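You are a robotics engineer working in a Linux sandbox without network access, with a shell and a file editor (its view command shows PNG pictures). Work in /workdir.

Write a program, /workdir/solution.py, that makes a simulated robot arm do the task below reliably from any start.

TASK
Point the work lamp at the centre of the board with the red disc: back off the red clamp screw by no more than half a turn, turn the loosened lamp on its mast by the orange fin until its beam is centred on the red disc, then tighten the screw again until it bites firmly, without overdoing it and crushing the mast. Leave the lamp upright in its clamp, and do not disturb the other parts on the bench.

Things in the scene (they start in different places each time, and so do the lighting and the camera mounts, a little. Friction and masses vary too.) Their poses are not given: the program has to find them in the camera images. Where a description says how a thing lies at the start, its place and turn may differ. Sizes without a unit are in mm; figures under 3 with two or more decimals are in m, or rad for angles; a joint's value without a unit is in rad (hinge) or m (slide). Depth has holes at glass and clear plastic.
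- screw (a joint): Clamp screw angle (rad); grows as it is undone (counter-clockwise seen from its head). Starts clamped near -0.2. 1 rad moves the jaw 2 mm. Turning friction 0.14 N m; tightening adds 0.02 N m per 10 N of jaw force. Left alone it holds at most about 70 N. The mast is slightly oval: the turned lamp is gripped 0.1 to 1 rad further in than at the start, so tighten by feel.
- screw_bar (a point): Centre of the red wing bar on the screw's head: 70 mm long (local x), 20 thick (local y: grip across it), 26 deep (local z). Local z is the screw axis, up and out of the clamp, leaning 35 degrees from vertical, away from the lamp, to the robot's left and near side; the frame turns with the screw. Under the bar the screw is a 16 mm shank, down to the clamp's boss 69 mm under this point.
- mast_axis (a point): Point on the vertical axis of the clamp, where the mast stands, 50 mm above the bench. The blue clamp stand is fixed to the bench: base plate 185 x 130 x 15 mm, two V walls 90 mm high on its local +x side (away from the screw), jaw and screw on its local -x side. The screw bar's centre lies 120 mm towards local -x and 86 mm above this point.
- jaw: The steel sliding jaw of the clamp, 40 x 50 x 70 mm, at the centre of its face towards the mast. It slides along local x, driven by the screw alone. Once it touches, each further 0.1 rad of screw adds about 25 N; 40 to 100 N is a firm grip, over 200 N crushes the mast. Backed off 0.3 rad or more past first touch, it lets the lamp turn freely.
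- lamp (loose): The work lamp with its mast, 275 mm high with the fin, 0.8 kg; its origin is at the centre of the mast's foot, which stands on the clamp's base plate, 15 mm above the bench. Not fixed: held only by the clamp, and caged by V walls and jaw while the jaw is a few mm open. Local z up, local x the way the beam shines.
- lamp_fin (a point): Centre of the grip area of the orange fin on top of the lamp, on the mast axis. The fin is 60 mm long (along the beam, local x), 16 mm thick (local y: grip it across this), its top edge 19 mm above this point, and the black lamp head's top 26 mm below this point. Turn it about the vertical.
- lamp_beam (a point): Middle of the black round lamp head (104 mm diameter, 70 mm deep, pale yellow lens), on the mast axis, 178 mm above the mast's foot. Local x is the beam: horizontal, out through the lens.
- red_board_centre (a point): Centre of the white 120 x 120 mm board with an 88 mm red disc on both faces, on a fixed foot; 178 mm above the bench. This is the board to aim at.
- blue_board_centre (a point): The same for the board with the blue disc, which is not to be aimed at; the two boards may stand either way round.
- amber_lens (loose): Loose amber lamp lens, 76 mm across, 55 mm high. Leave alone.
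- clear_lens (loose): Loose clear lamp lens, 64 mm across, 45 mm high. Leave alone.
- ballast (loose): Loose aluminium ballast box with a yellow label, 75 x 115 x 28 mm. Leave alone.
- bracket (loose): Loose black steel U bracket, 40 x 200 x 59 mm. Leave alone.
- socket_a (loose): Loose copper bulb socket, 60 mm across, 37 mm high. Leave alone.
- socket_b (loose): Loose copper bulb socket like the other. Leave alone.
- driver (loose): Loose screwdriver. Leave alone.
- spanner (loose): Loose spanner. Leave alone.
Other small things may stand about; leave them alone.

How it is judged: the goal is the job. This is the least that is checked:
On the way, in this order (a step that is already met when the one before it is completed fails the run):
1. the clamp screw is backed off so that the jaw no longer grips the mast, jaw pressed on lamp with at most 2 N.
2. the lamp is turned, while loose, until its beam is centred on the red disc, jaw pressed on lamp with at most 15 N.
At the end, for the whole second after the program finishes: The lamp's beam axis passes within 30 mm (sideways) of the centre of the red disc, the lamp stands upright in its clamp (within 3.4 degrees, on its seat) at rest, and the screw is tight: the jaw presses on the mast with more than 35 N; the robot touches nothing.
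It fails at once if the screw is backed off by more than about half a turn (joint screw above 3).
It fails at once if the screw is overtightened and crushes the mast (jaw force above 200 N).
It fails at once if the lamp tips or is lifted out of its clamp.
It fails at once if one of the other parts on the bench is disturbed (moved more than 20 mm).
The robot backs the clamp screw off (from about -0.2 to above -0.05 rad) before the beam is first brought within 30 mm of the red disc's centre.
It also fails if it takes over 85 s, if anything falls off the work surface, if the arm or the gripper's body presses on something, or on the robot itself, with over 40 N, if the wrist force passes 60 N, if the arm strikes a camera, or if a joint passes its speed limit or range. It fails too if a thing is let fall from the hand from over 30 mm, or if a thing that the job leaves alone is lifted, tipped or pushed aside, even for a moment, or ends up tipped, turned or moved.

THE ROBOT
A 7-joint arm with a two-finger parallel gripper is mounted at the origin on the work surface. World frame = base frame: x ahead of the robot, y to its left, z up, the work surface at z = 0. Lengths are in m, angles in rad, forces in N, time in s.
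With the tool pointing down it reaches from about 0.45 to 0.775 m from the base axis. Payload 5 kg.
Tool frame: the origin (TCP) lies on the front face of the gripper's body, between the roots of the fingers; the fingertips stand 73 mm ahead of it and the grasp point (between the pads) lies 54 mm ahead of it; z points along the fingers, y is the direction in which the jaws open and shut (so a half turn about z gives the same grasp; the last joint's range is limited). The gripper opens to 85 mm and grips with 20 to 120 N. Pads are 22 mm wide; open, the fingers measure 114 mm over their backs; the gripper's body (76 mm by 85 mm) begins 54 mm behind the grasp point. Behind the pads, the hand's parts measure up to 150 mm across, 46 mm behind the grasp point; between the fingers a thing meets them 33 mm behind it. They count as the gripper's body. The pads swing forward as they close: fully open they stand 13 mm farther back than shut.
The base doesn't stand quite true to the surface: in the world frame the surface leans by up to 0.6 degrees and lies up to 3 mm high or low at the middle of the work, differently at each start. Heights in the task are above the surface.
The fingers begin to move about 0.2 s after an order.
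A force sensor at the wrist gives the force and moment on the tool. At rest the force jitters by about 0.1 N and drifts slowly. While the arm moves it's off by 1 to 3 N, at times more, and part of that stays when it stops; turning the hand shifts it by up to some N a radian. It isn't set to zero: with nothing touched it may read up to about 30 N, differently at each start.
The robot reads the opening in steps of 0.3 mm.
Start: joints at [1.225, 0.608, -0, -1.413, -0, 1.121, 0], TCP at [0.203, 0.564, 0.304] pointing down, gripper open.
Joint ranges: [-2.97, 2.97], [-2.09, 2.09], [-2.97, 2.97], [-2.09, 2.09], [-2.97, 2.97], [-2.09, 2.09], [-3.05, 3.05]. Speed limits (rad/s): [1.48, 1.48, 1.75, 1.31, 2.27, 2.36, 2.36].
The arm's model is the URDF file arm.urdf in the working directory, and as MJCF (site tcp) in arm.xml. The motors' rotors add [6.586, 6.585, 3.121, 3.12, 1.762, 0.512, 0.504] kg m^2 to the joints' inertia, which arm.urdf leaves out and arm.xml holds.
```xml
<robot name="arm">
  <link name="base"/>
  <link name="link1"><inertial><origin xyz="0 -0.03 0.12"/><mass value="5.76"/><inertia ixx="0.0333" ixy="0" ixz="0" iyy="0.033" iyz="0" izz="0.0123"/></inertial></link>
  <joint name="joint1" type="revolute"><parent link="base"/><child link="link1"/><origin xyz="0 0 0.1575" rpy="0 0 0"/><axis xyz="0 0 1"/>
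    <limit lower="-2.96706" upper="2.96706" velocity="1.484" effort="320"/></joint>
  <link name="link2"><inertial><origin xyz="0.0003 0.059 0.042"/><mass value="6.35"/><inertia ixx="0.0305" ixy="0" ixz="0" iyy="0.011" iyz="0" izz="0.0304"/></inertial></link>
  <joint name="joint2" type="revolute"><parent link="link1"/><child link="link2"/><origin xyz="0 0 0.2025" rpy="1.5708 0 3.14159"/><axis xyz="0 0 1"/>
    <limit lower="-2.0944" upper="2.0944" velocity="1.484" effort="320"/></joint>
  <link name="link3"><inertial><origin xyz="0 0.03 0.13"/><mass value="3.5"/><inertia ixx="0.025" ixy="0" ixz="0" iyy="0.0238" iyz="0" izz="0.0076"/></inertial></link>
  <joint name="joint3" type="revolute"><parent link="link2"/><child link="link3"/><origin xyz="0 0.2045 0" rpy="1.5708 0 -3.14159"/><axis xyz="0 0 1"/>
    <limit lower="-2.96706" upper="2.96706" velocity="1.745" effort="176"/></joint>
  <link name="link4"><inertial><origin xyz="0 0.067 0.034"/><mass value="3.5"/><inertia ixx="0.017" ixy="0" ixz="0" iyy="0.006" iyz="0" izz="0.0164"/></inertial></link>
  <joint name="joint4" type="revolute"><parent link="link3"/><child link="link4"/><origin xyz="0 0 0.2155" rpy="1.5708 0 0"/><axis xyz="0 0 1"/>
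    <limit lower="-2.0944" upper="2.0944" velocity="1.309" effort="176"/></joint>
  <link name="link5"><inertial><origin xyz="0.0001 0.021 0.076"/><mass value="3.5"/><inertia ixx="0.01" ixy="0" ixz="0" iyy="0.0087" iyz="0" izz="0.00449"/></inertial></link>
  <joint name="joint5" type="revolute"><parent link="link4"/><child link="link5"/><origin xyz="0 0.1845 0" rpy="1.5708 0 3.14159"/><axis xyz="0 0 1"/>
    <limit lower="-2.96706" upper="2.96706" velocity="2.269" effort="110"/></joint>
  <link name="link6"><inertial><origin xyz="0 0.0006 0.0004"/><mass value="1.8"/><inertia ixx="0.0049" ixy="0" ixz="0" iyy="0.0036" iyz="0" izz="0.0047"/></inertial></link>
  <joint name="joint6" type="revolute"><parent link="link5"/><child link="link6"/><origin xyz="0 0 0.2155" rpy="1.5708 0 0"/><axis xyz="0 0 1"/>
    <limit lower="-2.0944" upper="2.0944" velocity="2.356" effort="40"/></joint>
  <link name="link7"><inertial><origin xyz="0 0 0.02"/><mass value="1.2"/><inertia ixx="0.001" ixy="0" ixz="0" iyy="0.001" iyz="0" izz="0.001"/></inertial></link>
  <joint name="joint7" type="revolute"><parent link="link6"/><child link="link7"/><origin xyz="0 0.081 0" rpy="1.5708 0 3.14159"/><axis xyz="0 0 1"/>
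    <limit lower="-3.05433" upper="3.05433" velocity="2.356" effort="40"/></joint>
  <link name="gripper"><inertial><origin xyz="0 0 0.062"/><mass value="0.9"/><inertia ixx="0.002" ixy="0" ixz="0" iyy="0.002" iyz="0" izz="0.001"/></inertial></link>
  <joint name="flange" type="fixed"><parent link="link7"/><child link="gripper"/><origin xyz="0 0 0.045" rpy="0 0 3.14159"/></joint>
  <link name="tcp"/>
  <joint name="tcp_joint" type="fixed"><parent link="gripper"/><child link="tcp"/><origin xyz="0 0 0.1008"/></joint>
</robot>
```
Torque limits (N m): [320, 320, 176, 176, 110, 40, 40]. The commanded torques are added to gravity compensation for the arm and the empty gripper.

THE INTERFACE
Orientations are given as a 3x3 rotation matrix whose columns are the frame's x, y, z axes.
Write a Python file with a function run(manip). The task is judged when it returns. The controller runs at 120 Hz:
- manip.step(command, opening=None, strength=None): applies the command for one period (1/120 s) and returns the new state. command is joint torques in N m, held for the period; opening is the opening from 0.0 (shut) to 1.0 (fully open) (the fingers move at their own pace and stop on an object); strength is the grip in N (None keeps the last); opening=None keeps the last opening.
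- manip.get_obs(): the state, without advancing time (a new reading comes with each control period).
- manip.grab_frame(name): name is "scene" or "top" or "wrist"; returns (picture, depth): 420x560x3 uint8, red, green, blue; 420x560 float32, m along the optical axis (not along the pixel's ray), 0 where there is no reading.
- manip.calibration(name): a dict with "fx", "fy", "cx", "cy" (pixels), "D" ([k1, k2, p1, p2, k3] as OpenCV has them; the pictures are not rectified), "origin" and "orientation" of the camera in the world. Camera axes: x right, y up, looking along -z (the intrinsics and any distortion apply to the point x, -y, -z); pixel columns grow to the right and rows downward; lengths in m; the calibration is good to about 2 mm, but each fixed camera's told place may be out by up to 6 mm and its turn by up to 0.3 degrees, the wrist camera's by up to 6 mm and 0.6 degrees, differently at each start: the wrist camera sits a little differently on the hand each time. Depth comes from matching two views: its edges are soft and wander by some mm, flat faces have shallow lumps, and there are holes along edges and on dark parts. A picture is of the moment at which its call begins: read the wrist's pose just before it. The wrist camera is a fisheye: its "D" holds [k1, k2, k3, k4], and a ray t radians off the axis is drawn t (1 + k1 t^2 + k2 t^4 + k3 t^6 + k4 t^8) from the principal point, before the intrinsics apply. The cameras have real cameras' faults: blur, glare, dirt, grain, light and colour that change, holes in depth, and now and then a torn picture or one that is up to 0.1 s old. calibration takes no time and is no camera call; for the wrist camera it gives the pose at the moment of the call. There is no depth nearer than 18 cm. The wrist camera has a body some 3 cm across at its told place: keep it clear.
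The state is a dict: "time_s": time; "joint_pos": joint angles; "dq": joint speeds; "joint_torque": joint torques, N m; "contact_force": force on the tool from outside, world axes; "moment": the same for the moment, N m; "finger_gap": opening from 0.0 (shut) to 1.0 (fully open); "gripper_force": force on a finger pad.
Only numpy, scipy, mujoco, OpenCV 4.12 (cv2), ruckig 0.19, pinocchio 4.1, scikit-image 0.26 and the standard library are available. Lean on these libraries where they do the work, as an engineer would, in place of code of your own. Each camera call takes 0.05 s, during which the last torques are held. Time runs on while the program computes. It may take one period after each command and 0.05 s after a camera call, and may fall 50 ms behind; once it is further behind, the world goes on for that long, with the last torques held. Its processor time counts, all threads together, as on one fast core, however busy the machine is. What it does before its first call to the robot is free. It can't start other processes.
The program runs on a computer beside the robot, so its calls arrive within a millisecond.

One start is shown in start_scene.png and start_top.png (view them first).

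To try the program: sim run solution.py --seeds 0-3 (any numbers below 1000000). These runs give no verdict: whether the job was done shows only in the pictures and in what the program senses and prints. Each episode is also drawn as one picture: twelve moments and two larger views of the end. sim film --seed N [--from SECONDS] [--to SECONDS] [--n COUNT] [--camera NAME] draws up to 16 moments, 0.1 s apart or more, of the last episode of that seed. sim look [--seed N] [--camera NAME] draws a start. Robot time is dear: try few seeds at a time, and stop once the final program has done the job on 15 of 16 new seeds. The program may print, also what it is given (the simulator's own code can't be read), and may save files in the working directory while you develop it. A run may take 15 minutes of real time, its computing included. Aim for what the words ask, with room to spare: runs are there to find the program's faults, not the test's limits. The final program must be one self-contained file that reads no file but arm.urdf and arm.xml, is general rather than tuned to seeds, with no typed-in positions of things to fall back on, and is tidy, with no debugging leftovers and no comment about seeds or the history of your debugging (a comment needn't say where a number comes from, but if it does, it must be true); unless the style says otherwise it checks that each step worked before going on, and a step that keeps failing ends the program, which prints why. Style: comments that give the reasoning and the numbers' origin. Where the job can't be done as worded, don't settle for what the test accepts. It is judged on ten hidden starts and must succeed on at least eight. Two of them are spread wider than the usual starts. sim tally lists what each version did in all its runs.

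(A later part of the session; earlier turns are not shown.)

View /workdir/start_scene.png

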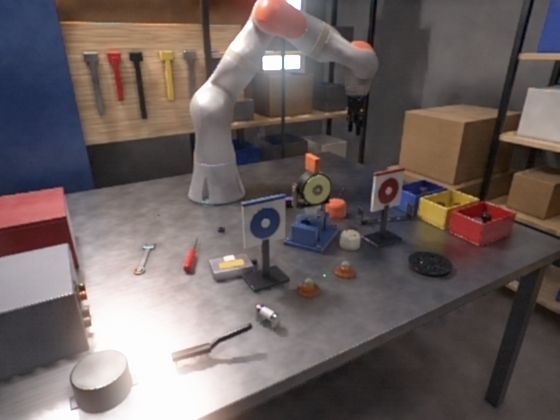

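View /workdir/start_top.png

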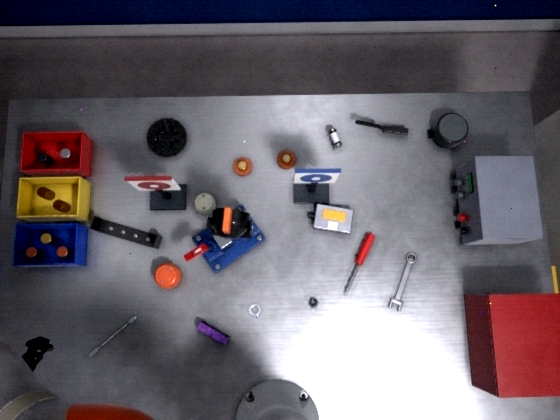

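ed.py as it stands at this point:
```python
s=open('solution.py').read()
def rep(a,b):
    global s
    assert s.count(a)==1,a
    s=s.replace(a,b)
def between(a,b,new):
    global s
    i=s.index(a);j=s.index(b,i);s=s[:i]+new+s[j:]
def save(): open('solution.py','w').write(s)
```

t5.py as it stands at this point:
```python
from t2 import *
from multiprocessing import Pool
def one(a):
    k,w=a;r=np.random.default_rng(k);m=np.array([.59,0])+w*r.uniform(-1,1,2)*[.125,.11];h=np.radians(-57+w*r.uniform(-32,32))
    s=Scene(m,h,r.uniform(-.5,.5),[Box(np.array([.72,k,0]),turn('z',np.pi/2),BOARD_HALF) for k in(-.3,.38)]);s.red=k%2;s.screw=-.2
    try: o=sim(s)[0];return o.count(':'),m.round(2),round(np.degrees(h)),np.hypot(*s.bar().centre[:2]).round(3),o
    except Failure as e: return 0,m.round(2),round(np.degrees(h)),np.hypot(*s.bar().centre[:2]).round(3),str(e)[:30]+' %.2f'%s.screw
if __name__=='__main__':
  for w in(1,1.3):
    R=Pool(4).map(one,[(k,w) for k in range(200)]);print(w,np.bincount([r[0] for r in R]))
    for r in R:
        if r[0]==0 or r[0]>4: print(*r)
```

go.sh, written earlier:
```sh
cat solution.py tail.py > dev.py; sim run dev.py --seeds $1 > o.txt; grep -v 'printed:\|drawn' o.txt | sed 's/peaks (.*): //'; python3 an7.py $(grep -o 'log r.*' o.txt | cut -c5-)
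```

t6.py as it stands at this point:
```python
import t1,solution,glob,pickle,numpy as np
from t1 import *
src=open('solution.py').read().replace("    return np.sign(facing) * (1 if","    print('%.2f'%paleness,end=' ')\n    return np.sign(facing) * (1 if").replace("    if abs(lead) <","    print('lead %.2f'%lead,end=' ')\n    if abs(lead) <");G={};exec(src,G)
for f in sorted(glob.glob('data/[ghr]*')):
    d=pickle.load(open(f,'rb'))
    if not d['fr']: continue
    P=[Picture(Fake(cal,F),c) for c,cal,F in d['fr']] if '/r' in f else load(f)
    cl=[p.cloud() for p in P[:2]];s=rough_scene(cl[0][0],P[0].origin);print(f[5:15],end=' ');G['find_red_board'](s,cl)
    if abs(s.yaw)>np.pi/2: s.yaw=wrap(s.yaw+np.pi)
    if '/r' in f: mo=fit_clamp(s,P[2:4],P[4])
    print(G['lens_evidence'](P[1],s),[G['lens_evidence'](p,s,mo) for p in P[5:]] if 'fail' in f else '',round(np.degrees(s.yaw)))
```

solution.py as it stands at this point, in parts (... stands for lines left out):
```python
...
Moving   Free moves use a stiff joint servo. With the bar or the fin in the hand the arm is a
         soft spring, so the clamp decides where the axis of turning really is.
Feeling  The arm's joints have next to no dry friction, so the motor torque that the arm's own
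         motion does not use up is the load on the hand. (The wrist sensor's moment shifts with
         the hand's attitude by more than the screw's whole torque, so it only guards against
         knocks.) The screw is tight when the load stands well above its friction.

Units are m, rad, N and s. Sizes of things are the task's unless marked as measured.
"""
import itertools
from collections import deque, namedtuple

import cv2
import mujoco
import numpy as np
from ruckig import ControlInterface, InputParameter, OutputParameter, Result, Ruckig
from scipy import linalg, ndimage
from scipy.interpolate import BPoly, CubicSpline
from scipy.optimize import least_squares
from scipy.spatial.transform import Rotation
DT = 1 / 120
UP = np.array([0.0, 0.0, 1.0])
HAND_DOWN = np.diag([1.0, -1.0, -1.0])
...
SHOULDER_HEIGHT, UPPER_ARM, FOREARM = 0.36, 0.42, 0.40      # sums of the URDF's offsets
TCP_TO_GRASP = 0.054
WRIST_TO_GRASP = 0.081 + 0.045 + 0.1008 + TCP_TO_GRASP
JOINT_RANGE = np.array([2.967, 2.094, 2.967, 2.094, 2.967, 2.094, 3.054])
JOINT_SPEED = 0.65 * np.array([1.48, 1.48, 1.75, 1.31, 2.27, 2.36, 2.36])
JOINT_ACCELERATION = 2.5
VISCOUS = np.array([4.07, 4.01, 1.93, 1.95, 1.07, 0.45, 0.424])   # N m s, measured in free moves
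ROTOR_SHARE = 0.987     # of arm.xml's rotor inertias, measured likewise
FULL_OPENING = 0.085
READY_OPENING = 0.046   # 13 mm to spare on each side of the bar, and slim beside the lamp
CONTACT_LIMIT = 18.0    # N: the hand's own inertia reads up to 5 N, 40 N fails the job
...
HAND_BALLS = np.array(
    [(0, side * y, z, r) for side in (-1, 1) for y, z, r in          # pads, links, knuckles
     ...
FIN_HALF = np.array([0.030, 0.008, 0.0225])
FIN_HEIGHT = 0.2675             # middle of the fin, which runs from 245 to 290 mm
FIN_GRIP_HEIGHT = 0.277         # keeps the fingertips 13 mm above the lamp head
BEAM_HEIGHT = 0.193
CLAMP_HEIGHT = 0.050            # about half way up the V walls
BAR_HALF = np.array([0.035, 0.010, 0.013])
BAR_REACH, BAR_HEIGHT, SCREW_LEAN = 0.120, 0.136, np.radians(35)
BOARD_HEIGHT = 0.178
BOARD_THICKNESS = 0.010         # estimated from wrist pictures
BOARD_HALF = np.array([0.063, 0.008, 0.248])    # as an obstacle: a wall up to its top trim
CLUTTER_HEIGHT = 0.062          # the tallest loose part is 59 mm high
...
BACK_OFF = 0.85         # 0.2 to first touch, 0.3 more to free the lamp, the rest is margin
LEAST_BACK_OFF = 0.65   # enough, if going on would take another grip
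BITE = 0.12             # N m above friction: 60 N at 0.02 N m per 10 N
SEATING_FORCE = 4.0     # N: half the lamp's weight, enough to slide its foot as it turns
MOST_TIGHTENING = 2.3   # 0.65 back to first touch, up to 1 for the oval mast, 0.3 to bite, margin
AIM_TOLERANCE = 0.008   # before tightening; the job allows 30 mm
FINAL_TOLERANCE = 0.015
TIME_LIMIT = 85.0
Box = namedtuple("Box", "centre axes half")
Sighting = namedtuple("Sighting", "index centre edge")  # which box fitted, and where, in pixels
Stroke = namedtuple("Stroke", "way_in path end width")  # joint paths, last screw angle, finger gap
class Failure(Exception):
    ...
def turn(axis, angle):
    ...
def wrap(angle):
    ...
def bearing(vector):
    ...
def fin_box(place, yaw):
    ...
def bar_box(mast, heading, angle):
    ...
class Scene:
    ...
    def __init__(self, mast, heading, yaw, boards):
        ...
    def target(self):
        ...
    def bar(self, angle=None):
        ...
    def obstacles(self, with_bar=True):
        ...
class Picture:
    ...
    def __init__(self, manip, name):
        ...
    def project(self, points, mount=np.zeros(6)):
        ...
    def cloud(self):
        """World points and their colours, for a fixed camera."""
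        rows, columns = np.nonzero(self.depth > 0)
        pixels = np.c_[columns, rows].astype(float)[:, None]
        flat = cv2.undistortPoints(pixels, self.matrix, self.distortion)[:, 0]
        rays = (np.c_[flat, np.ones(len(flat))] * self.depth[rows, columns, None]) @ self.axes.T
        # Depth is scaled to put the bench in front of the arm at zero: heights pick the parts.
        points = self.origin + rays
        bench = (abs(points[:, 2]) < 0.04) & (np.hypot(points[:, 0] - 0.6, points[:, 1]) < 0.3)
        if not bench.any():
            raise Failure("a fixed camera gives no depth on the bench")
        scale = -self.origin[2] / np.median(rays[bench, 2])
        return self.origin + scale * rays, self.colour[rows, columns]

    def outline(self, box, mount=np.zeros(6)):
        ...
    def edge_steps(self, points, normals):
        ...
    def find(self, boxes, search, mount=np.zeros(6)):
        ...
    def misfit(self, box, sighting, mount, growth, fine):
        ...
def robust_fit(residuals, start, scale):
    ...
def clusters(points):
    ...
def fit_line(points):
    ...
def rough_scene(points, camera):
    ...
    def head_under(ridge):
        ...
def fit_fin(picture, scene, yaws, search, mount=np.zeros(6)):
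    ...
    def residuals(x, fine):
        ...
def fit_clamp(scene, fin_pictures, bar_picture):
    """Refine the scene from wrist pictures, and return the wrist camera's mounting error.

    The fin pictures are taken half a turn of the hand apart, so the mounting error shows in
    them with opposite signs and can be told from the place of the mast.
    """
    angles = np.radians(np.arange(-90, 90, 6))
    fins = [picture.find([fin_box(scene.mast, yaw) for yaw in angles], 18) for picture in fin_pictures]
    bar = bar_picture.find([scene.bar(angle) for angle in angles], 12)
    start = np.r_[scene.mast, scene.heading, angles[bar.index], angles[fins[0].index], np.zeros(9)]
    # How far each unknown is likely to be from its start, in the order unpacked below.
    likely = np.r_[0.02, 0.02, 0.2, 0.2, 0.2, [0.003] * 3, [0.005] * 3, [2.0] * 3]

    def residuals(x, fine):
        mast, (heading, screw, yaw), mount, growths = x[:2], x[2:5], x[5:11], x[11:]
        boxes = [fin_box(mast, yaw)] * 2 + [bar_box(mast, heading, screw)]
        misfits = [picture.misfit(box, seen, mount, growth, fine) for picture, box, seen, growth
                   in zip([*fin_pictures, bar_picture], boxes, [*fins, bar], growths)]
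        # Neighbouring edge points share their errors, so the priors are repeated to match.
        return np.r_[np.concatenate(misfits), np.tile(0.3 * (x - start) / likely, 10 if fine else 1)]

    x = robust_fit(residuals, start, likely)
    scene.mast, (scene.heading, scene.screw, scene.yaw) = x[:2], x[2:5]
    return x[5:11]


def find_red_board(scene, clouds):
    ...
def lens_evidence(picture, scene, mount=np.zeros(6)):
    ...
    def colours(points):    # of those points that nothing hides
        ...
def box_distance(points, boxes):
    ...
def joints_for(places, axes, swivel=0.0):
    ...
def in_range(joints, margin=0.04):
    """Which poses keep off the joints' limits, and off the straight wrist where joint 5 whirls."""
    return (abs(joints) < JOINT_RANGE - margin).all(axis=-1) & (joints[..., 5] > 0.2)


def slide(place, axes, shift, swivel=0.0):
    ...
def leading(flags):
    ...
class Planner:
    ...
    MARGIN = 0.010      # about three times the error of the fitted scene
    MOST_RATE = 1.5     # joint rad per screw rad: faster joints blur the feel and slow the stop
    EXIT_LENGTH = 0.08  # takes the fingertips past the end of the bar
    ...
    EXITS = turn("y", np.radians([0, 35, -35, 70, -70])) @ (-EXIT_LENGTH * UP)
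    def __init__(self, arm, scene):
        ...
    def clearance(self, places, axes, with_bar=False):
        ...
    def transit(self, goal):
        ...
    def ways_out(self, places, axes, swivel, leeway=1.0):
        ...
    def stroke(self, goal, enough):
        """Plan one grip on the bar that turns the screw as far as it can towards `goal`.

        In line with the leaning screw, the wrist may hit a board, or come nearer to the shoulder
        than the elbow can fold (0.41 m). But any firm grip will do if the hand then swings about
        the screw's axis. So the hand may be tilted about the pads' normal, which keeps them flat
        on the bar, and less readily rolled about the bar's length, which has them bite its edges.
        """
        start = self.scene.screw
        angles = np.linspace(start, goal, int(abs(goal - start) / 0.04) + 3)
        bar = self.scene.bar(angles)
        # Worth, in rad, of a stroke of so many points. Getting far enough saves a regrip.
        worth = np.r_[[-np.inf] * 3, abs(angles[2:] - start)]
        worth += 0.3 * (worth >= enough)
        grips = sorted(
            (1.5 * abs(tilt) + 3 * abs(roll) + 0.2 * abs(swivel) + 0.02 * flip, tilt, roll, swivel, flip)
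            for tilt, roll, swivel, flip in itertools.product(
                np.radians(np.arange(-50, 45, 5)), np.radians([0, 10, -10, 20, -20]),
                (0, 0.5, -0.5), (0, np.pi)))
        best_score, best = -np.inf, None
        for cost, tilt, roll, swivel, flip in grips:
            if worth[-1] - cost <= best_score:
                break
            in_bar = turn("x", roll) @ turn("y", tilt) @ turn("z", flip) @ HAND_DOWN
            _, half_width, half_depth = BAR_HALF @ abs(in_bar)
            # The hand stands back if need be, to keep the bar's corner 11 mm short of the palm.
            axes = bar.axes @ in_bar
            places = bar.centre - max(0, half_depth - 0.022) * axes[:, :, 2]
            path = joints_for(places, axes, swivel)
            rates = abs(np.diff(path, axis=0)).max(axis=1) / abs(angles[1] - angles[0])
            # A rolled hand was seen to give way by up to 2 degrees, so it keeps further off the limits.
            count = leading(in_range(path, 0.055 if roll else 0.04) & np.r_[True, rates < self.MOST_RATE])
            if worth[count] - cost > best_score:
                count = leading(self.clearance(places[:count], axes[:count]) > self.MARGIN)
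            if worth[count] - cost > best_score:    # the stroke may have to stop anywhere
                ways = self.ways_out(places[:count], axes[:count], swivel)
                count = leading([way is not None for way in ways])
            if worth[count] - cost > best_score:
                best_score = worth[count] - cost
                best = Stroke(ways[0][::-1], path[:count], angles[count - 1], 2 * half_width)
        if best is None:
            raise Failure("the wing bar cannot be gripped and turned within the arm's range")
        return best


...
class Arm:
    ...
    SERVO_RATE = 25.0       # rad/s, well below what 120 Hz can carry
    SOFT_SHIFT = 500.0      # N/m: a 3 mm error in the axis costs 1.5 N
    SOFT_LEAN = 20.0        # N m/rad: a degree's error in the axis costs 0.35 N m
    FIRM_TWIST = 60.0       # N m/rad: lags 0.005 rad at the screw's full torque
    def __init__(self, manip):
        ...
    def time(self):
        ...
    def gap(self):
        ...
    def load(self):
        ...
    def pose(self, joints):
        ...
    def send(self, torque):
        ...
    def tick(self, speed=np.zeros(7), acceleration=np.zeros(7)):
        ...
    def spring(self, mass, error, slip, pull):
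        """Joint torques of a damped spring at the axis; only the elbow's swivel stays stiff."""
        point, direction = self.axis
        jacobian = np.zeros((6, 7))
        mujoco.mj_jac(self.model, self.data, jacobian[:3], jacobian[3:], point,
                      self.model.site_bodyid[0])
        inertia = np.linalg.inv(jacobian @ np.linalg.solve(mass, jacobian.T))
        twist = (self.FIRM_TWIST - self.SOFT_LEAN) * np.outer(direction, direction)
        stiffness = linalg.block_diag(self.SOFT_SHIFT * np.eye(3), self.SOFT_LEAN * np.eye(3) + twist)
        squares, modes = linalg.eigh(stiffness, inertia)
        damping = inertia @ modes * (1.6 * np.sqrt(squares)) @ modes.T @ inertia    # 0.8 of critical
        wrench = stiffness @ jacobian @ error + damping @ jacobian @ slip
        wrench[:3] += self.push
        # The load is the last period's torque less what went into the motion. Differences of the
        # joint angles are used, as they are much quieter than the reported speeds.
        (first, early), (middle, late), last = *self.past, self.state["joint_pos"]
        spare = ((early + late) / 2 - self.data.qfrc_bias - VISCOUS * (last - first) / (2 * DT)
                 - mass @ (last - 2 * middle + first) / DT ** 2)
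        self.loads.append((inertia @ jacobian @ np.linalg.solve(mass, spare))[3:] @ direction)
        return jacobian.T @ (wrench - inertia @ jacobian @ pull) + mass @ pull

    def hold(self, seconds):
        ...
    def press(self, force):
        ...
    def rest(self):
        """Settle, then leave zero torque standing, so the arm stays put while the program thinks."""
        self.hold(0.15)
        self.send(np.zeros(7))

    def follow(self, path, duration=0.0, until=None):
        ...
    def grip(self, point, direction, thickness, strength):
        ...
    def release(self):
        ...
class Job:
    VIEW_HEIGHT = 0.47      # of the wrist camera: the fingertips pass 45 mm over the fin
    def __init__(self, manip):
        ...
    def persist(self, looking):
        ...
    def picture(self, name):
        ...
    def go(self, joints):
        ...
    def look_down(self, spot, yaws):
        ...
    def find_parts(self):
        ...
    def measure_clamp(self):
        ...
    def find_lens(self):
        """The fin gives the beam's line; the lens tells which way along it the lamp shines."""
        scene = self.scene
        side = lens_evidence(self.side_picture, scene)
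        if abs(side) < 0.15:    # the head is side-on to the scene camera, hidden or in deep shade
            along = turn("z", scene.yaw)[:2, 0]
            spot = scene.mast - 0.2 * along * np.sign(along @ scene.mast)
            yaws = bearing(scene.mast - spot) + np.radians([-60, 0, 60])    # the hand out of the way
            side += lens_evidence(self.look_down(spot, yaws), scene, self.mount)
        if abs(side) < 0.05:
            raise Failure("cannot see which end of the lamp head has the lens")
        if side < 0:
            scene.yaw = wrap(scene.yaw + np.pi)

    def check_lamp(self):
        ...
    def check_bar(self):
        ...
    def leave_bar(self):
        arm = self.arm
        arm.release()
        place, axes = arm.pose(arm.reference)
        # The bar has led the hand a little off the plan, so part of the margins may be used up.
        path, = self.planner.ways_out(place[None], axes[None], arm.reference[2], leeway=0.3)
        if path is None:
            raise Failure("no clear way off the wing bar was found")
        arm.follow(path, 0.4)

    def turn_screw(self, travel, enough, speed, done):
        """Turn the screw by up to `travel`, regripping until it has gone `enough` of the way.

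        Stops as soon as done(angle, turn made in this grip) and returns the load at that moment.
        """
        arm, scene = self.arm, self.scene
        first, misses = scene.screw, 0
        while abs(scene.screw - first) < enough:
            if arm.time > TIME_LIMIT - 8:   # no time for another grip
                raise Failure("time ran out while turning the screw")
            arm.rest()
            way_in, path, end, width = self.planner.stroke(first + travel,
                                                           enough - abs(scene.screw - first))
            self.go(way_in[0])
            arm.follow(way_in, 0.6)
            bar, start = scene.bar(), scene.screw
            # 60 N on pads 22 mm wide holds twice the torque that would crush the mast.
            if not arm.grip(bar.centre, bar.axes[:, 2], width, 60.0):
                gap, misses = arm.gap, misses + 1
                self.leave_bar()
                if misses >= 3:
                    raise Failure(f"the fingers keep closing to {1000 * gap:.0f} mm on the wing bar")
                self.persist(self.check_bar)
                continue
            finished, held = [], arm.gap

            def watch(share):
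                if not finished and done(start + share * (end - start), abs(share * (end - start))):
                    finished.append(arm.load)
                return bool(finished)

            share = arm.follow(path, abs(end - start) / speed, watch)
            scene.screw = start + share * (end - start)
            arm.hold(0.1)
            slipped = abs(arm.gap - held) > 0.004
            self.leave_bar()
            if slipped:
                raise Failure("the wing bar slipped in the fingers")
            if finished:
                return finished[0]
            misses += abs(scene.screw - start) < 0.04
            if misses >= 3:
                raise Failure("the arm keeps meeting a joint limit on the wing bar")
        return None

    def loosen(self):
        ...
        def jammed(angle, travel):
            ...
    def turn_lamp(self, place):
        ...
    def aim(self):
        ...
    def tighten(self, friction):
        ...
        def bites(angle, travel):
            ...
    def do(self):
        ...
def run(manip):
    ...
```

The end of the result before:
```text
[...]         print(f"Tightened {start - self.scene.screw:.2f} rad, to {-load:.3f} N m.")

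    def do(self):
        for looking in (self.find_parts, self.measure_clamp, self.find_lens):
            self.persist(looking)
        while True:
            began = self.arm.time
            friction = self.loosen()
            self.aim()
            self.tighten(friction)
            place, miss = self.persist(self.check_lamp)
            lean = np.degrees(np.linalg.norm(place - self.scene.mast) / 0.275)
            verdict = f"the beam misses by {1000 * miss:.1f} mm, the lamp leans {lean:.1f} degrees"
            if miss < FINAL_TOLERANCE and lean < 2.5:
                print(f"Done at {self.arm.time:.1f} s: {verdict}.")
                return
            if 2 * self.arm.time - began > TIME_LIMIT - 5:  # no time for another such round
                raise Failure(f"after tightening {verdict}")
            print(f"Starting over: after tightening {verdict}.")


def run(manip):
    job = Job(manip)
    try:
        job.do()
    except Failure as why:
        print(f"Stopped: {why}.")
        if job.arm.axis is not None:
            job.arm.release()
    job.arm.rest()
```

```bash
cd /workdir; python3 - <<'E'
from ed import *
rep("Units are m, rad, N and s. Sizes of things are the task's unless marked as measured.","Units are m, rad, N and s. Sizes used for gripping and fitting are the task's unless marked as\nmeasured or estimated; the shapes used for keeping clear are rough bounds.")
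rep("        # Depth is scaled to put the bench in front of the arm at zero: heights pick the parts.\n","        # Heights pick out the parts, so depth is scaled to put the bench at zero around the\n        # middle of the arm's reach.\n")
rep("(joints[..., 5] > 0.2)","(joints[..., 5] > 5 * margin)")
between("        # The bar has led the hand a little","    def turn_screw",'''        # The bar has led the hand a little off the plan, so part of the margins may be needed.
        for leeway in (1.0, 0.6, 0.3):
            path, = self.planner.ways_out(place[None], axes[None], arm.reference[2], leeway)
            if path is not None:
                arm.follow(path, 0.4)
                return
        raise Failure("no clear way off the wing bar was found")

''')
rep("    fins = [picture.find([fin_box(scene.mast, yaw) for yaw in angles], 18) for picture in fin_pictures]","    fin_boxes = [fin_box(scene.mast, yaw) for yaw in angles]\n    fins = [picture.find(fin_boxes, 18) for picture in fin_pictures]")
rep("        return np.r_[np.concatenate(misfits), np.tile(0.3 * (x - start) / likely, 10 if fine else 1)]","        priors = np.tile(0.3 * (x - start) / likely, 10 if fine else 1)\n        return np.concatenate([*misfits, priors])")
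rep("            (1.5 * abs(tilt) + 3 * abs(roll) + 0.2 * abs(swivel) + 0.02 * flip, tilt, roll, swivel, flip)","            (1.5 * abs(tilt) + 3 * abs(roll) + 0.2 * abs(swivel) + 0.02 * flip,\n             tilt, roll, swivel, flip)")
rep("        grips = sorted(","        grips = sorted(     # cheapest first; the cost is in rad of stroke as well")
rep("            # A rolled hand was seen to give way by up to 2 degrees, so it keeps further off the limits.\n            count = leading(in_range(path, 0.055 if roll else 0.04) & np.r_[True, rates < self.MOST_RATE])","            margin = 0.055 if roll else 0.04    # a rolled hand gives way by up to 2 degrees\n            count = leading(in_range(path, margin) & np.r_[True, rates < self.MOST_RATE])")
rep("        twist = (self.FIRM_TWIST - self.SOFT_LEAN) * np.outer(direction, direction)\n        stiffness = linalg.block_diag(self.SOFT_SHIFT * np.eye(3), self.SOFT_LEAN * np.eye(3) + twist)","        along = np.outer(direction, direction)\n        turning = self.FIRM_TWIST * along + self.SOFT_LEAN * (np.eye(3) - along)\n        stiffness = linalg.block_diag(self.SOFT_SHIFT * np.eye(3), turning)")
rep("@ inertia    # 0.8 of critical","@ inertia  # 0.8 of critical")
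rep("so the arm stays put while the program thinks","so the arm stays put during computing")
rep("    # the hand out of the way","  # the hand out of the way")
rep("to {1000 * gap:.0f} mm on the wing bar","to {1000 * gap:.0f} mm on the bar")
rep("# the hand out of the way","# the hand out of the way")
save()
E
awk 'length>100{print FNR}' solution.py; OMP_NUM_THREADS=1 python3 t5.py | grep '^1'
cat solution.py tail.py > f1.py; cat >> f1.py <<'E'
_n={}
def _once(k):
    _n[k]=_n.get(k,0)+1; return _n[k]==1
_fc=fit_clamp
def fit_clamp(*a):
    if _once('c'): raise Failure('injected')
    return _fc(*a)
_le=lens_evidence
def lens_evidence(*a):
    r=0 if _once('l') else _le(*a); print('  lens',r); return r
_g=Arm.grip
Arm.grip=lambda s,*a: _g(s,*a) and not _once('g')
E
cat solution.py tail.py > f2.py; cat >> f2.py <<'E'
_cl=Job.check_lamp;_c=[]
def _chk(s):
    p,m=_cl(s);_c.append(1); return p,(0.02 if len(_c)==3 else m)
Job.check_lamp=_chk
E
sim run f1.py --seeds 35 & sim run f2.py --seeds 32; wait
```

```text
1 [  3   0 173  20   2   1   1]
1.3 [ 10   0 157  23   3   4   1   2]
seed 32: ran (72.5 s, 0.64 s of it while the program computed)
  peaks (forces smoothed over 0.04 s; joint_speed as a share of its limit): {'wrist_N': 6.88, 'joint_speed': 0.65}
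  printed:
      t=7.9 [0.5046 0.081 ] [-56.4  -8.4  -3.4] [-0.6  1.4 -2.2  0.2  0.4  0.5] [0.638 0.31 ]
      t=8.4 stroke width 0.020 tilt 0 flip 0 sw 0.0 from -0.15 to 0.70
    Backed off 0.85 rad; friction 0.151 N m.
    Lamp turned; the beam misses the disc's centre by 0.5 mm.
      t=28.1 stroke width 0.020 tilt 0 flip 1 sw 0.0 from 0.70 to -1.60
    Tightened 1.60 rad, to 0.272 N m.
    Starting over: after tightening the beam misses by 20.0 mm, the lamp leans 0.1 degrees.
      t=41.6 stroke width 0.020 tilt -0 flip 1 sw 0.0 from -0.89 to -0.04
    Backed off 0.85 rad; friction 0.151 N m.
    Lamp turned; the beam misses the disc's centre by 0.9 mm.
      t=59.8 stroke width 0.020 tilt 0 flip 1 sw 0.0 from -0.04 to -2.34
    Tightened 0.87 rad, to 0.272 N m.
    Done at 70.6 s: the beam misses by 0.9 mm, the lamp leans 0.1 degrees.
      log r504_80
seed 35: stopped at 65.24 s: the program stopped with an error, or used up its computing time (65.24 s, 0.4 s of it while the program computed)
  peaks (forces smoothed over 0.04 s; joint_speed as a share of its limit): {'wrist_N': 7.35, 'joint_speed': 0.65}
  printed:
    Exception ignored in: <_io.BufferedWriter name='/workdir/data/r572_-62.pkl'>
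    Traceback (most recent call last):
      File "/workdir/f1.py", line 996, in run
        _pk.dump(dict(log=_LOG,fr=[p for p in _PICS if p[2]],scene={k:(v if k!='boards' else [tuple(b) for b in v]) for k,v in vars(s).items()} if s else None,mount=_J[0].mount if s else None),open('/workdir/data/%s.pkl'%name,'wb'))
    OSError: [Errno 27] File too large
    Traceback (most recent call last):
      File "/workdir/f1.py", line 996, in run
        _pk.dump(dict(log=_LOG,fr=[p for p in _PICS if p[2]],scene={k:(v if k!='boards' else [tuple(b) for b in v]) for k,v in vars(s).items()} if s else None,mount=_J[0].mount if s else None),open('/workdir/data/%s.pkl'%name,'wb'))
        ~~~~~~~~^^^^^^^^^^^^^^^^^^^^^^^^^^^^^^^^^^^^^^^^^^^^^^^^^^^^^^^^^^^^^^^^^^^^^^^^^^^^^^^^^^^^^^^^^^^^^^^^^^^^^^^^^^^^^^^^^^^^^^^^^^^^^^^^^^^^^^^^^^^^^^^^^^^^^^^^^^^^^^^^^^^^^^^^^^^^^^^^^^^^^^^^^^^^^^^^^^^^^^^^^^^^^^^^^^^^^^^^
    OSError: [Errno 27] File too large
    Looking again: injected.
      lens 0
      lens 0.07149158418178558
      t=20.2 [ 0.5728 -0.0625] [-51.2 -11.    5.5] [-2.5 -2.5 -3.   2.  -1.2  0.1] [0.663 0.326]
      t=20.6 stroke width 0.020 tilt 5 flip 0 sw 0.0 from -0.19 to 0.66
      t=30.2 stroke width 0.020 tilt 0 flip 0 sw 0.0 from -0.16 to 0.66
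    Backed off 0.85 rad; friction 0.152 N m.
    Lamp turned; the beam misses the disc's centre by 1.8 mm.
      t=51.2 stroke width 0.024 tilt 0 flip 1 sw 0.0 from 0.66 to -1.64
    Tightened 1.66 rad, to 0.274 N m.
    Done at 64.9 s: the beam misses by 3.1 mm, the lamp leans 0.2 degrees.
      log r572_-62
seed 32 drawn, picture: /workdir/pics/film_49_32.png
1 run
seed 35 drawn, picture: /workdir/pics/film_50_35.png
1 run
```

```bash
cd /workdir; rm data/r572_-62.pkl; sed -i "s/print('%.2f'%paleness,end=' ')/print('%.2f'%paleness,np.median(face,0),np.median(rim,0),round(black),round(bright),end=' ')/" t6.py; python3 t6.py | cut -c1-330 | sort -k4 -n | awk 'NR<12 || /fail/'
```

```text
h_13239179 lead -0.52 0.35517245531082153  -26
h_72434399 lead 0.89 0.3620486855506897  -18
r605_87.pk lead 1.16 0.37700915336608887  34
g5_8148437 lead 0.95 0.38202762603759766  -13
g3_5003058 lead -0.71 0.4063037037849426  -32
r711_-15.p lead 0.99 0.4592040181159973  -12
g4_7299817 lead 0.95 0.48867619037628174  -26
h_70994862 lead 1.02 0.5273480415344238  7
h_14480172 lead 0.45 0.565740704536438  -10
h_89797923 lead -0.86 0.6069148778915405  -3
r660_58.pk lead 1.08 0.7639386057853699  -2
rfail1323. lead -0.86 1.2188680171966553 [np.float64(0.23315687477588654), np.float64(0.1328141689300537), np.float64(0.2225806564092636)] 0
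```

```bash
cd /workdir; sim run solution.py --seeds 1000-1007 | grep -v 'printed:' | sed 's/peaks (.*): //'
```

```text
seed 1000: ran (43.51 s, 0.46 s of it while the program computed)
  {'wrist_N': 9.48, 'joint_speed': 0.65}
    Backed off 0.85 rad; friction 0.148 N m.
    Lamp turned; the beam misses the disc's centre by 1.6 mm.
    Tightened 1.54 rad, to 0.269 N m.
    Done at 41.9 s: the beam misses by 2.5 mm, the lamp leans 0.3 degrees.
seed 1001: ran (43.53 s, 0.34 s of it while the program computed)
  {'wrist_N': 6.46, 'joint_speed': 0.65}
    Backed off 0.85 rad; friction 0.152 N m.
    Lamp turned; the beam misses the disc's centre by 1.5 mm.
    Tightened 1.52 rad, to 0.273 N m.
    Done at 41.9 s: the beam misses by 0.1 mm, the lamp leans 0.1 degrees.
seed 1002: ran (45.42 s, 0.36 s of it while the program computed)
  {'wrist_N': 6.37, 'joint_speed': 0.65}
    Backed off 0.85 rad; friction 0.151 N m.
    Lamp turned; the beam misses the disc's centre by 3.0 mm.
    Tightened 1.82 rad, to 0.272 N m.
    Done at 43.8 s: the beam misses by 5.8 mm, the lamp leans 0.0 degrees.
seed 1003: ran (46.01 s, 0.37 s of it while the program computed)
  {'wrist_N': 5.85, 'joint_speed': 0.65}
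    Backed off 0.85 rad; friction 0.151 N m.
    Lamp turned; the beam misses the disc's centre by 0.4 mm.
    Tightened 1.75 rad, to 0.272 N m.
    Done at 44.4 s: the beam misses by 0.9 mm, the lamp leans 0.0 degrees.
seed 1004: ran (40.88 s, 0.4 s of it while the program computed)
  {'wrist_N': 8.93, 'joint_speed': 0.65}
    Backed off 0.78 rad; friction 0.149 N m.
    Lamp turned; the beam misses the disc's centre by 1.5 mm.
    Tightened 1.05 rad, to 0.269 N m.
    Done at 39.3 s: the beam misses by 0.6 mm, the lamp leans 0.2 degrees.
seed 1005: ran (59.79 s, 0.77 s of it while the program computed)
  {'wrist_N': 10.77, 'joint_speed': 0.65}
    Backed off 0.85 rad; friction 0.151 N m.
    Lamp turned; the beam misses the disc's centre by 0.2 mm.
    Tightened 1.26 rad, to 0.271 N m.
    Done at 58.2 s: the beam misses by 0.1 mm, the lamp leans 0.3 degrees.
seed 1006: ran (43.52 s, 0.33 s of it while the program computed)
  {'wrist_N': 6.37, 'joint_speed': 0.65}
    Backed off 0.85 rad; friction 0.151 N m.
    Lamp turned; the beam misses the disc's centre by 0.5 mm.
    Tightened 1.55 rad, to 0.272 N m.
    Done at 41.9 s: the beam misses by 2.1 mm, the lamp leans 0.1 degrees.
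seed 1007: ran (45.34 s, 0.36 s of it while the program computed)
  {'wrist_N': 6.92, 'joint_speed': 0.65}
    Backed off 0.85 rad; friction 0.152 N m.
    Lamp turned; the beam misses the disc's centre by 0.8 mm.
    Tightened 1.77 rad, to 0.273 N m.
    Done at 43.7 s: the beam misses by 1.2 mm, the lamp leans 0.1 degrees.
seed 1000 drawn, picture: /workdir/pics/film_58_1000.png
seed 1001 drawn, picture: /workdir/pics/film_58_1001.png
seed 1002 drawn, picture: /workdir/pics/film_58_1002.png
seed 1003 drawn, picture: /workdir/pics/film_58_1003.png
seed 1004 drawn, picture: /workdir/pics/film_58_1004.png
seed 1005 drawn, picture: /workdir/pics/film_58_1005.png
seed 1006 drawn, picture: /workdir/pics/film_58_1006.png
seed 1007 drawn, picture: /workdir/pics/film_58_1007.png
8 run
```

```bash
cd /workdir; sim run solution.py --seeds 1008-1015 | grep -v 'printed:\|drawn' | sed 's/peaks (.*): //'; python3 -c "
import cv2,glob,numpy as np
F=sorted(glob.glob('pics/film_*_10[01][0-9].png'),key=lambda f:f[-8:]);ims=[]
for f in F:
    i=cv2.imread(f);i=cv2.resize(i[675:,:600][60:330,120:480],(450,338));cv2.putText(i,f[-8:-4],(5,20),0,.7,(0,255,0),2);ims.append(i)
cv2.imwrite('m.png',np.vstack([np.hstack(ims[k:k+4]) for k in range(0,16,4)]))"
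```

View /workdir/m.png

View /workdir/pics/film_58_1005.png

```text
seed 1008: ran (43.33 s, 0.35 s of it while the program computed)
  {'wrist_N': 4.91, 'joint_speed': 0.65}
    Backed off 0.85 rad; friction 0.152 N m.
    Lamp turned; the beam misses the disc's centre by 0.5 mm.
    Tightened 1.50 rad, to 0.273 N m.
    Done at 41.7 s: the beam misses by 0.1 mm, the lamp leans 0.3 degrees.
seed 1009: ran (44.49 s, 0.36 s of it while the program computed)
  {'wrist_N': 6.04, 'joint_speed': 0.65}
    Backed off 0.85 rad; friction 0.152 N m.
    Lamp turned; the beam misses the disc's centre by 2.2 mm.
    Tightened 1.64 rad, to 0.273 N m.
    Done at 42.9 s: the beam misses by 2.1 mm, the lamp leans 0.1 degrees.
seed 1010: ran (41.89 s, 0.37 s of it while the program computed)
  {'wrist_N': 6.5, 'joint_speed': 0.65}
    Backed off 0.85 rad; friction 0.150 N m.
    Lamp turned; the beam misses the disc's centre by 0.5 mm.
    Tightened 1.30 rad, to 0.272 N m.
    Done at 40.3 s: the beam misses by 0.5 mm, the lamp leans 0.2 degrees.
seed 1011: ran (45.03 s, 0.37 s of it while the program computed)
  {'wrist_N': 6.58, 'joint_speed': 0.65}
    Backed off 0.85 rad; friction 0.151 N m.
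    Lamp turned; the beam misses the disc's centre by 2.1 mm.
    Tightened 1.69 rad, to 0.272 N m.
    Done at 43.4 s: the beam misses by 2.3 mm, the lamp leans 0.2 degrees.
seed 1012: ran (43.49 s, 0.32 s of it while the program computed)
  {'wrist_N': 6.67, 'joint_speed': 0.65}
    Backed off 0.85 rad; friction 0.152 N m.
    Lamp turned; the beam misses the disc's centre by 2.4 mm.
    Tightened 1.61 rad, to 0.272 N m.
    Done at 41.9 s: the beam misses by 1.8 mm, the lamp leans 0.3 degrees.
seed 1013: ran (44.55 s, 0.3 s of it while the program computed)
  {'wrist_N': 6.56, 'joint_speed': 0.65}
    Backed off 0.85 rad; friction 0.153 N m.
    Lamp turned; the beam misses the disc's centre by 3.3 mm.
    Tightened 1.79 rad, to 0.274 N m.
    Done at 42.9 s: the beam misses by 5.0 mm, the lamp leans 0.2 degrees.
seed 1014: ran (41.7 s, 0.35 s of it while the program computed)
  {'wrist_N': 8.67, 'joint_speed': 0.65}
    Backed off 0.85 rad; friction 0.148 N m.
    Lamp turned; the beam misses the disc's centre by 3.6 mm.
    Tightened 1.43 rad, to 0.269 N m.
    Done at 40.1 s: the beam misses by 1.9 mm, the lamp leans 0.3 degrees.
seed 1015: ran (42.55 s, 0.33 s of it while the program computed)
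  {'wrist_N': 6.6, 'joint_speed': 0.65}
    Backed off 0.85 rad; friction 0.152 N m.
    Lamp turned; the beam misses the disc's centre by 0.4 mm.
    Tightened 1.48 rad, to 0.273 N m.
    Done at 40.9 s: the beam misses by 2.9 mm, the lamp leans 0.3 degrees.
8 run
```

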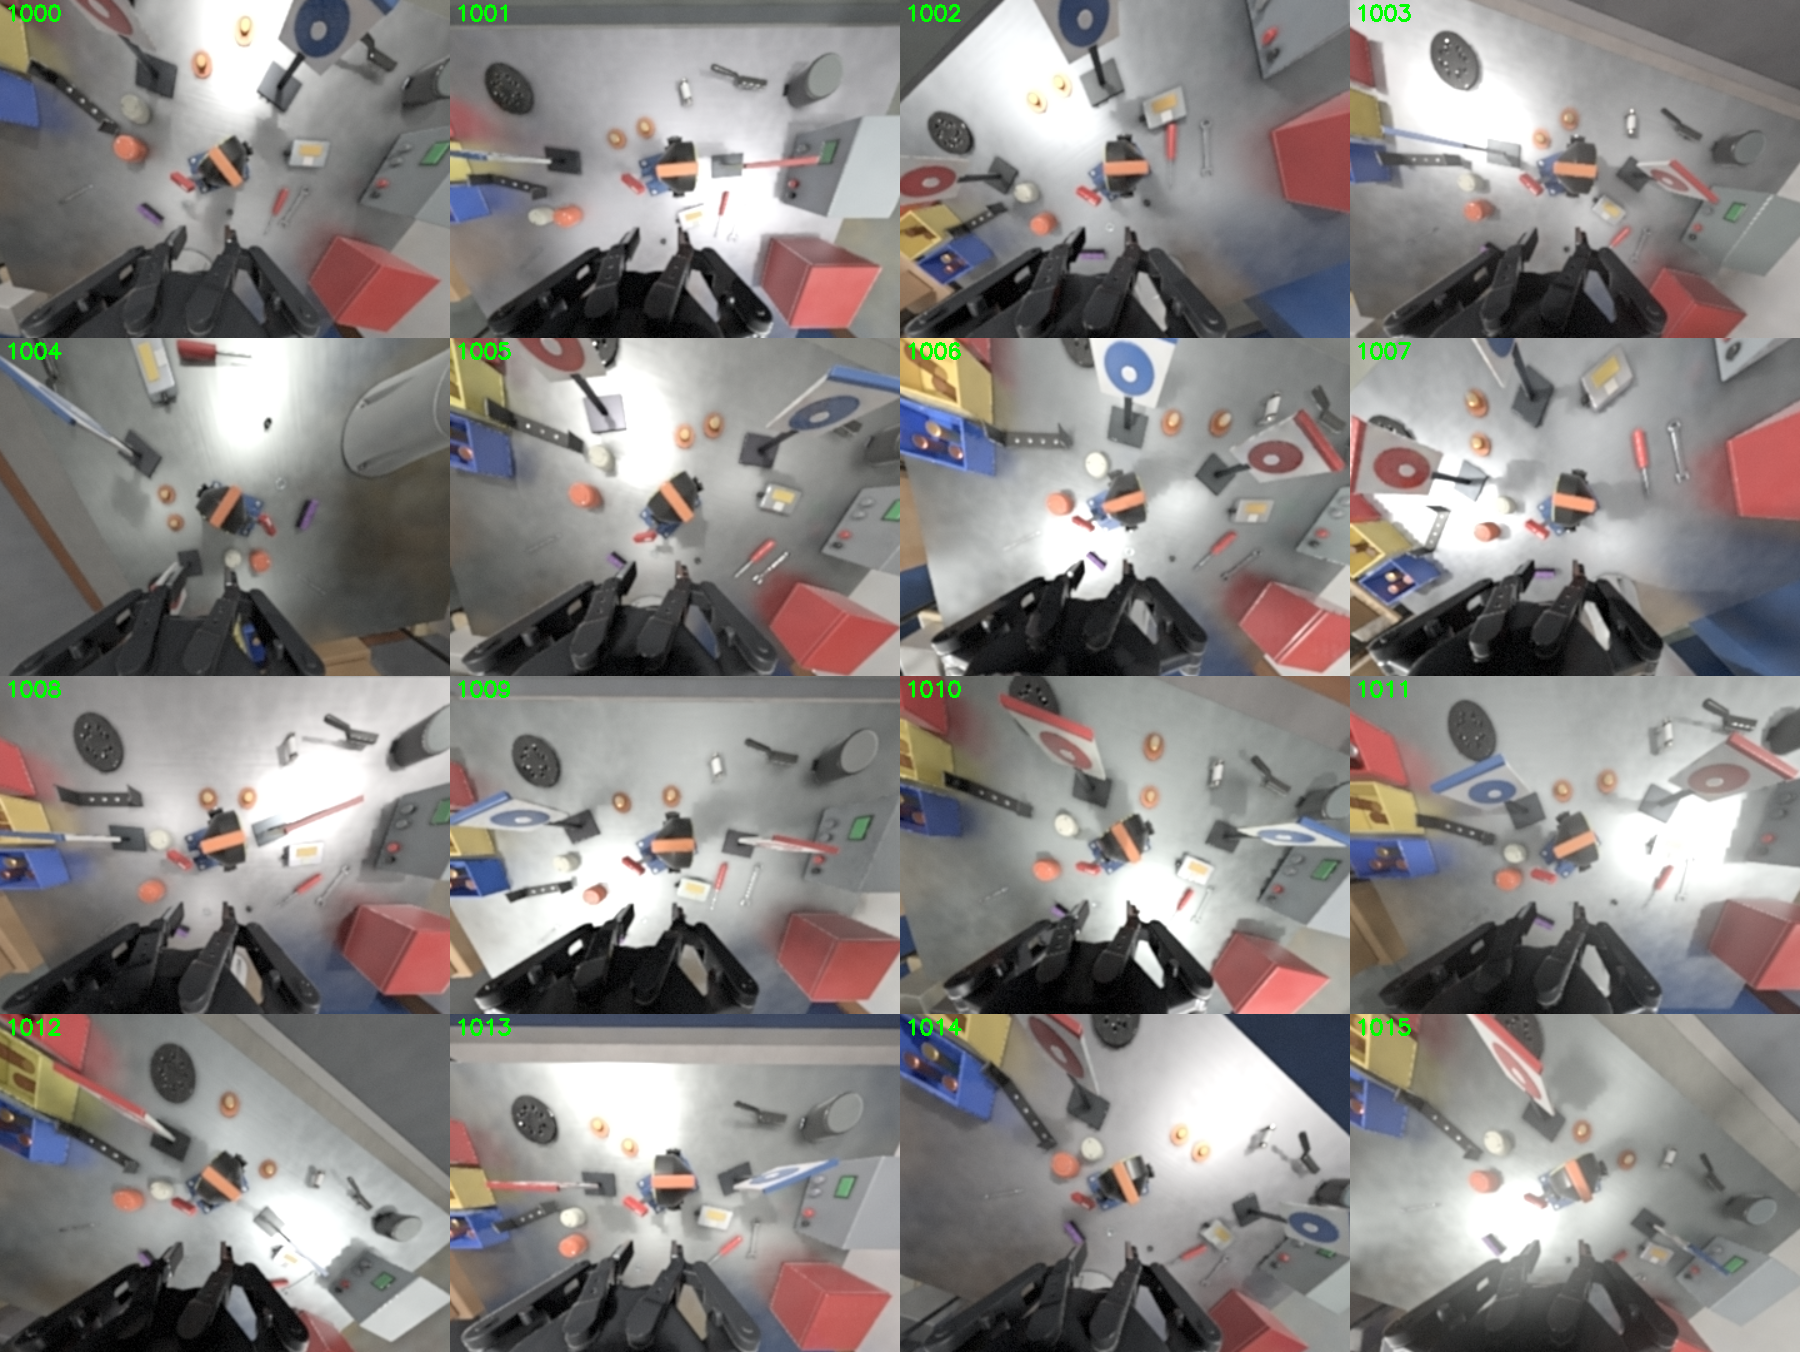

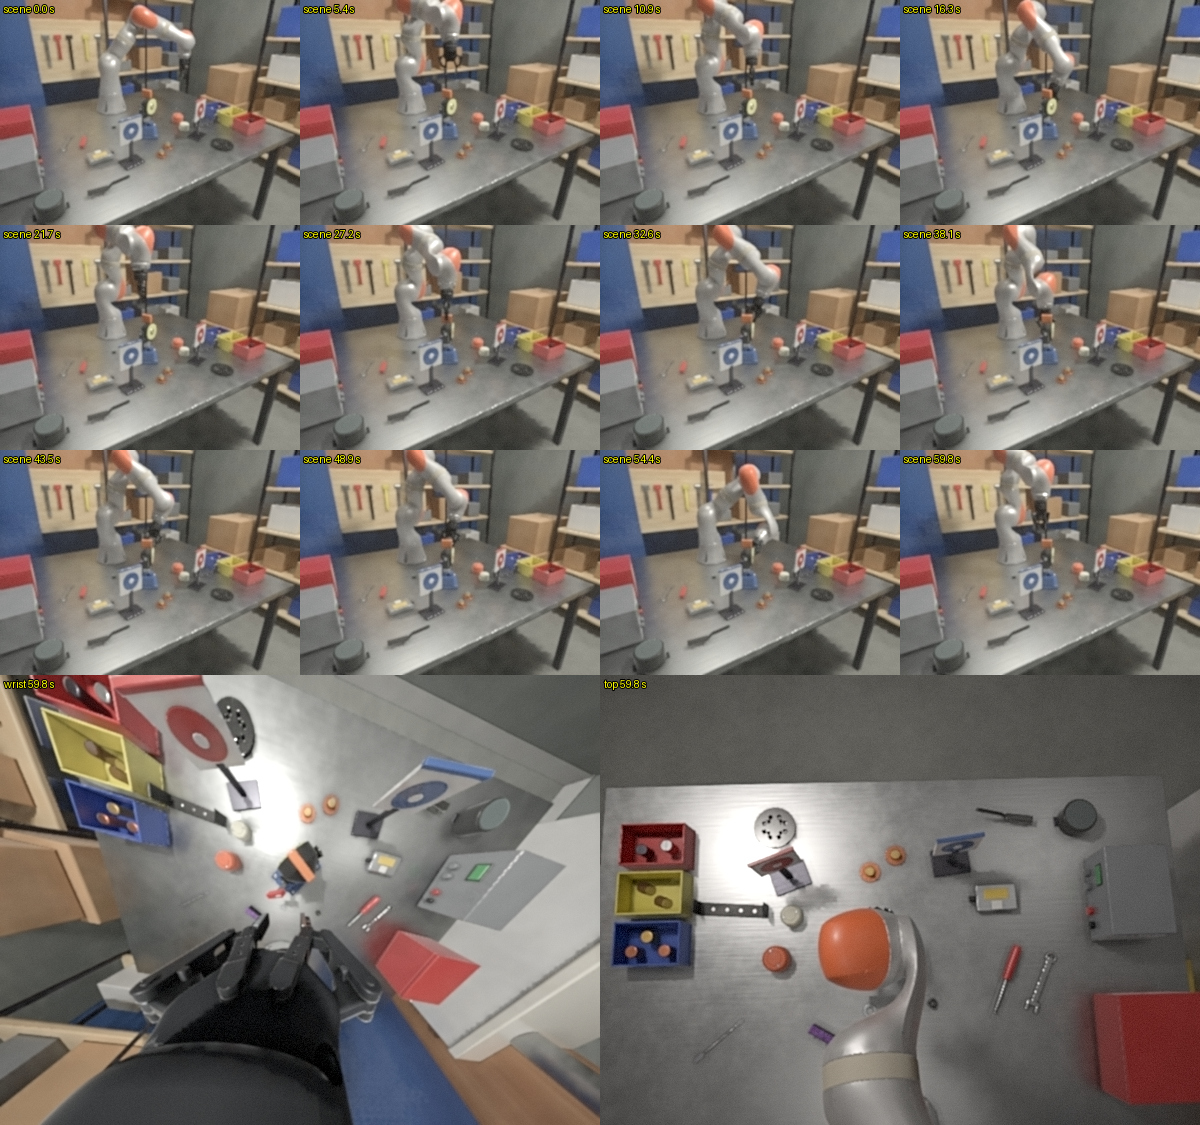

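```bash
cd /workdir; grep -n -i 'seed\|pickle\|debug\|open(' solution.py; sim tally | cut -c1-170; mkdir -p dev_tools; mv an*.py t[0-9].py f[12].py dev.py tail.py ed.py viz.py p1.py grab.py go.sh o.txt m.png m2.png data dev_tools/; ls
```

```text
version 1, grab.py: 6 runs, on seeds 0-5; peak wrist force 0 N, highest fall 0 mm, largest shift of a thing to be left alone 0 mm
version 2, grab.py: 20 runs, on seeds 6-25; peak wrist force 0 N, highest fall 0 mm, largest shift of a thing to be left alone 0 mm
version 3, p1.py: 3 runs, on seeds 7,9,12; peak wrist force 4 N, highest fall 0 mm, largest shift of a thing to be left alone 0 mm
version 4, dev.py: 1 runs, on seeds 4; peak wrist force 0 N, highest fall 0 mm, largest shift of a thing to be left alone 0 mm
version 5, dev.py: 1 runs, on seeds 4; peak wrist force 5 N, highest fall 0 mm, largest shift of a thing to be left alone 0 mm
version 6, dev.py: 2 runs, on seeds 4,9; peak wrist force 5 N, highest fall 0 mm, largest shift of a thing to be left alone 0 mm
version 7, dev.py: 3 runs, on seeds 0,3,9; peak wrist force 9 N, highest fall 0 mm, largest shift of a thing to be left alone 0 mm
version 8, dev.py: 6 runs, on seeds 0,26-30; peak wrist force 10 N, highest fall 0 mm, largest shift of a thing to be left alone 0 mm
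version 9, dev.py: 6 runs, on seeds 27-28,31-34; peak wrist force 9 N, highest fall 0 mm, largest shift of a thing to be left alone 0 mm
version 10, f2.py: 1 runs, on seeds 32; peak wrist force 7 N, highest fall 0 mm, largest shift of a thing to be left alone 0 mm
version 11, f1.py: 1 runs, on seeds 35; peak wrist force 7 N, highest fall 0 mm, largest shift of a thing to be left alone 0 mm
version 12, solution.py as it stands: 16 runs, on seeds 1000-1015; peak wrist force 11 N, highest fall 0 mm, largest shift of a thing to be left alone 0 mm
arm.urdf
arm.xml
dev_tools
pics
solution.py
start_scene.png
start_top.png
```

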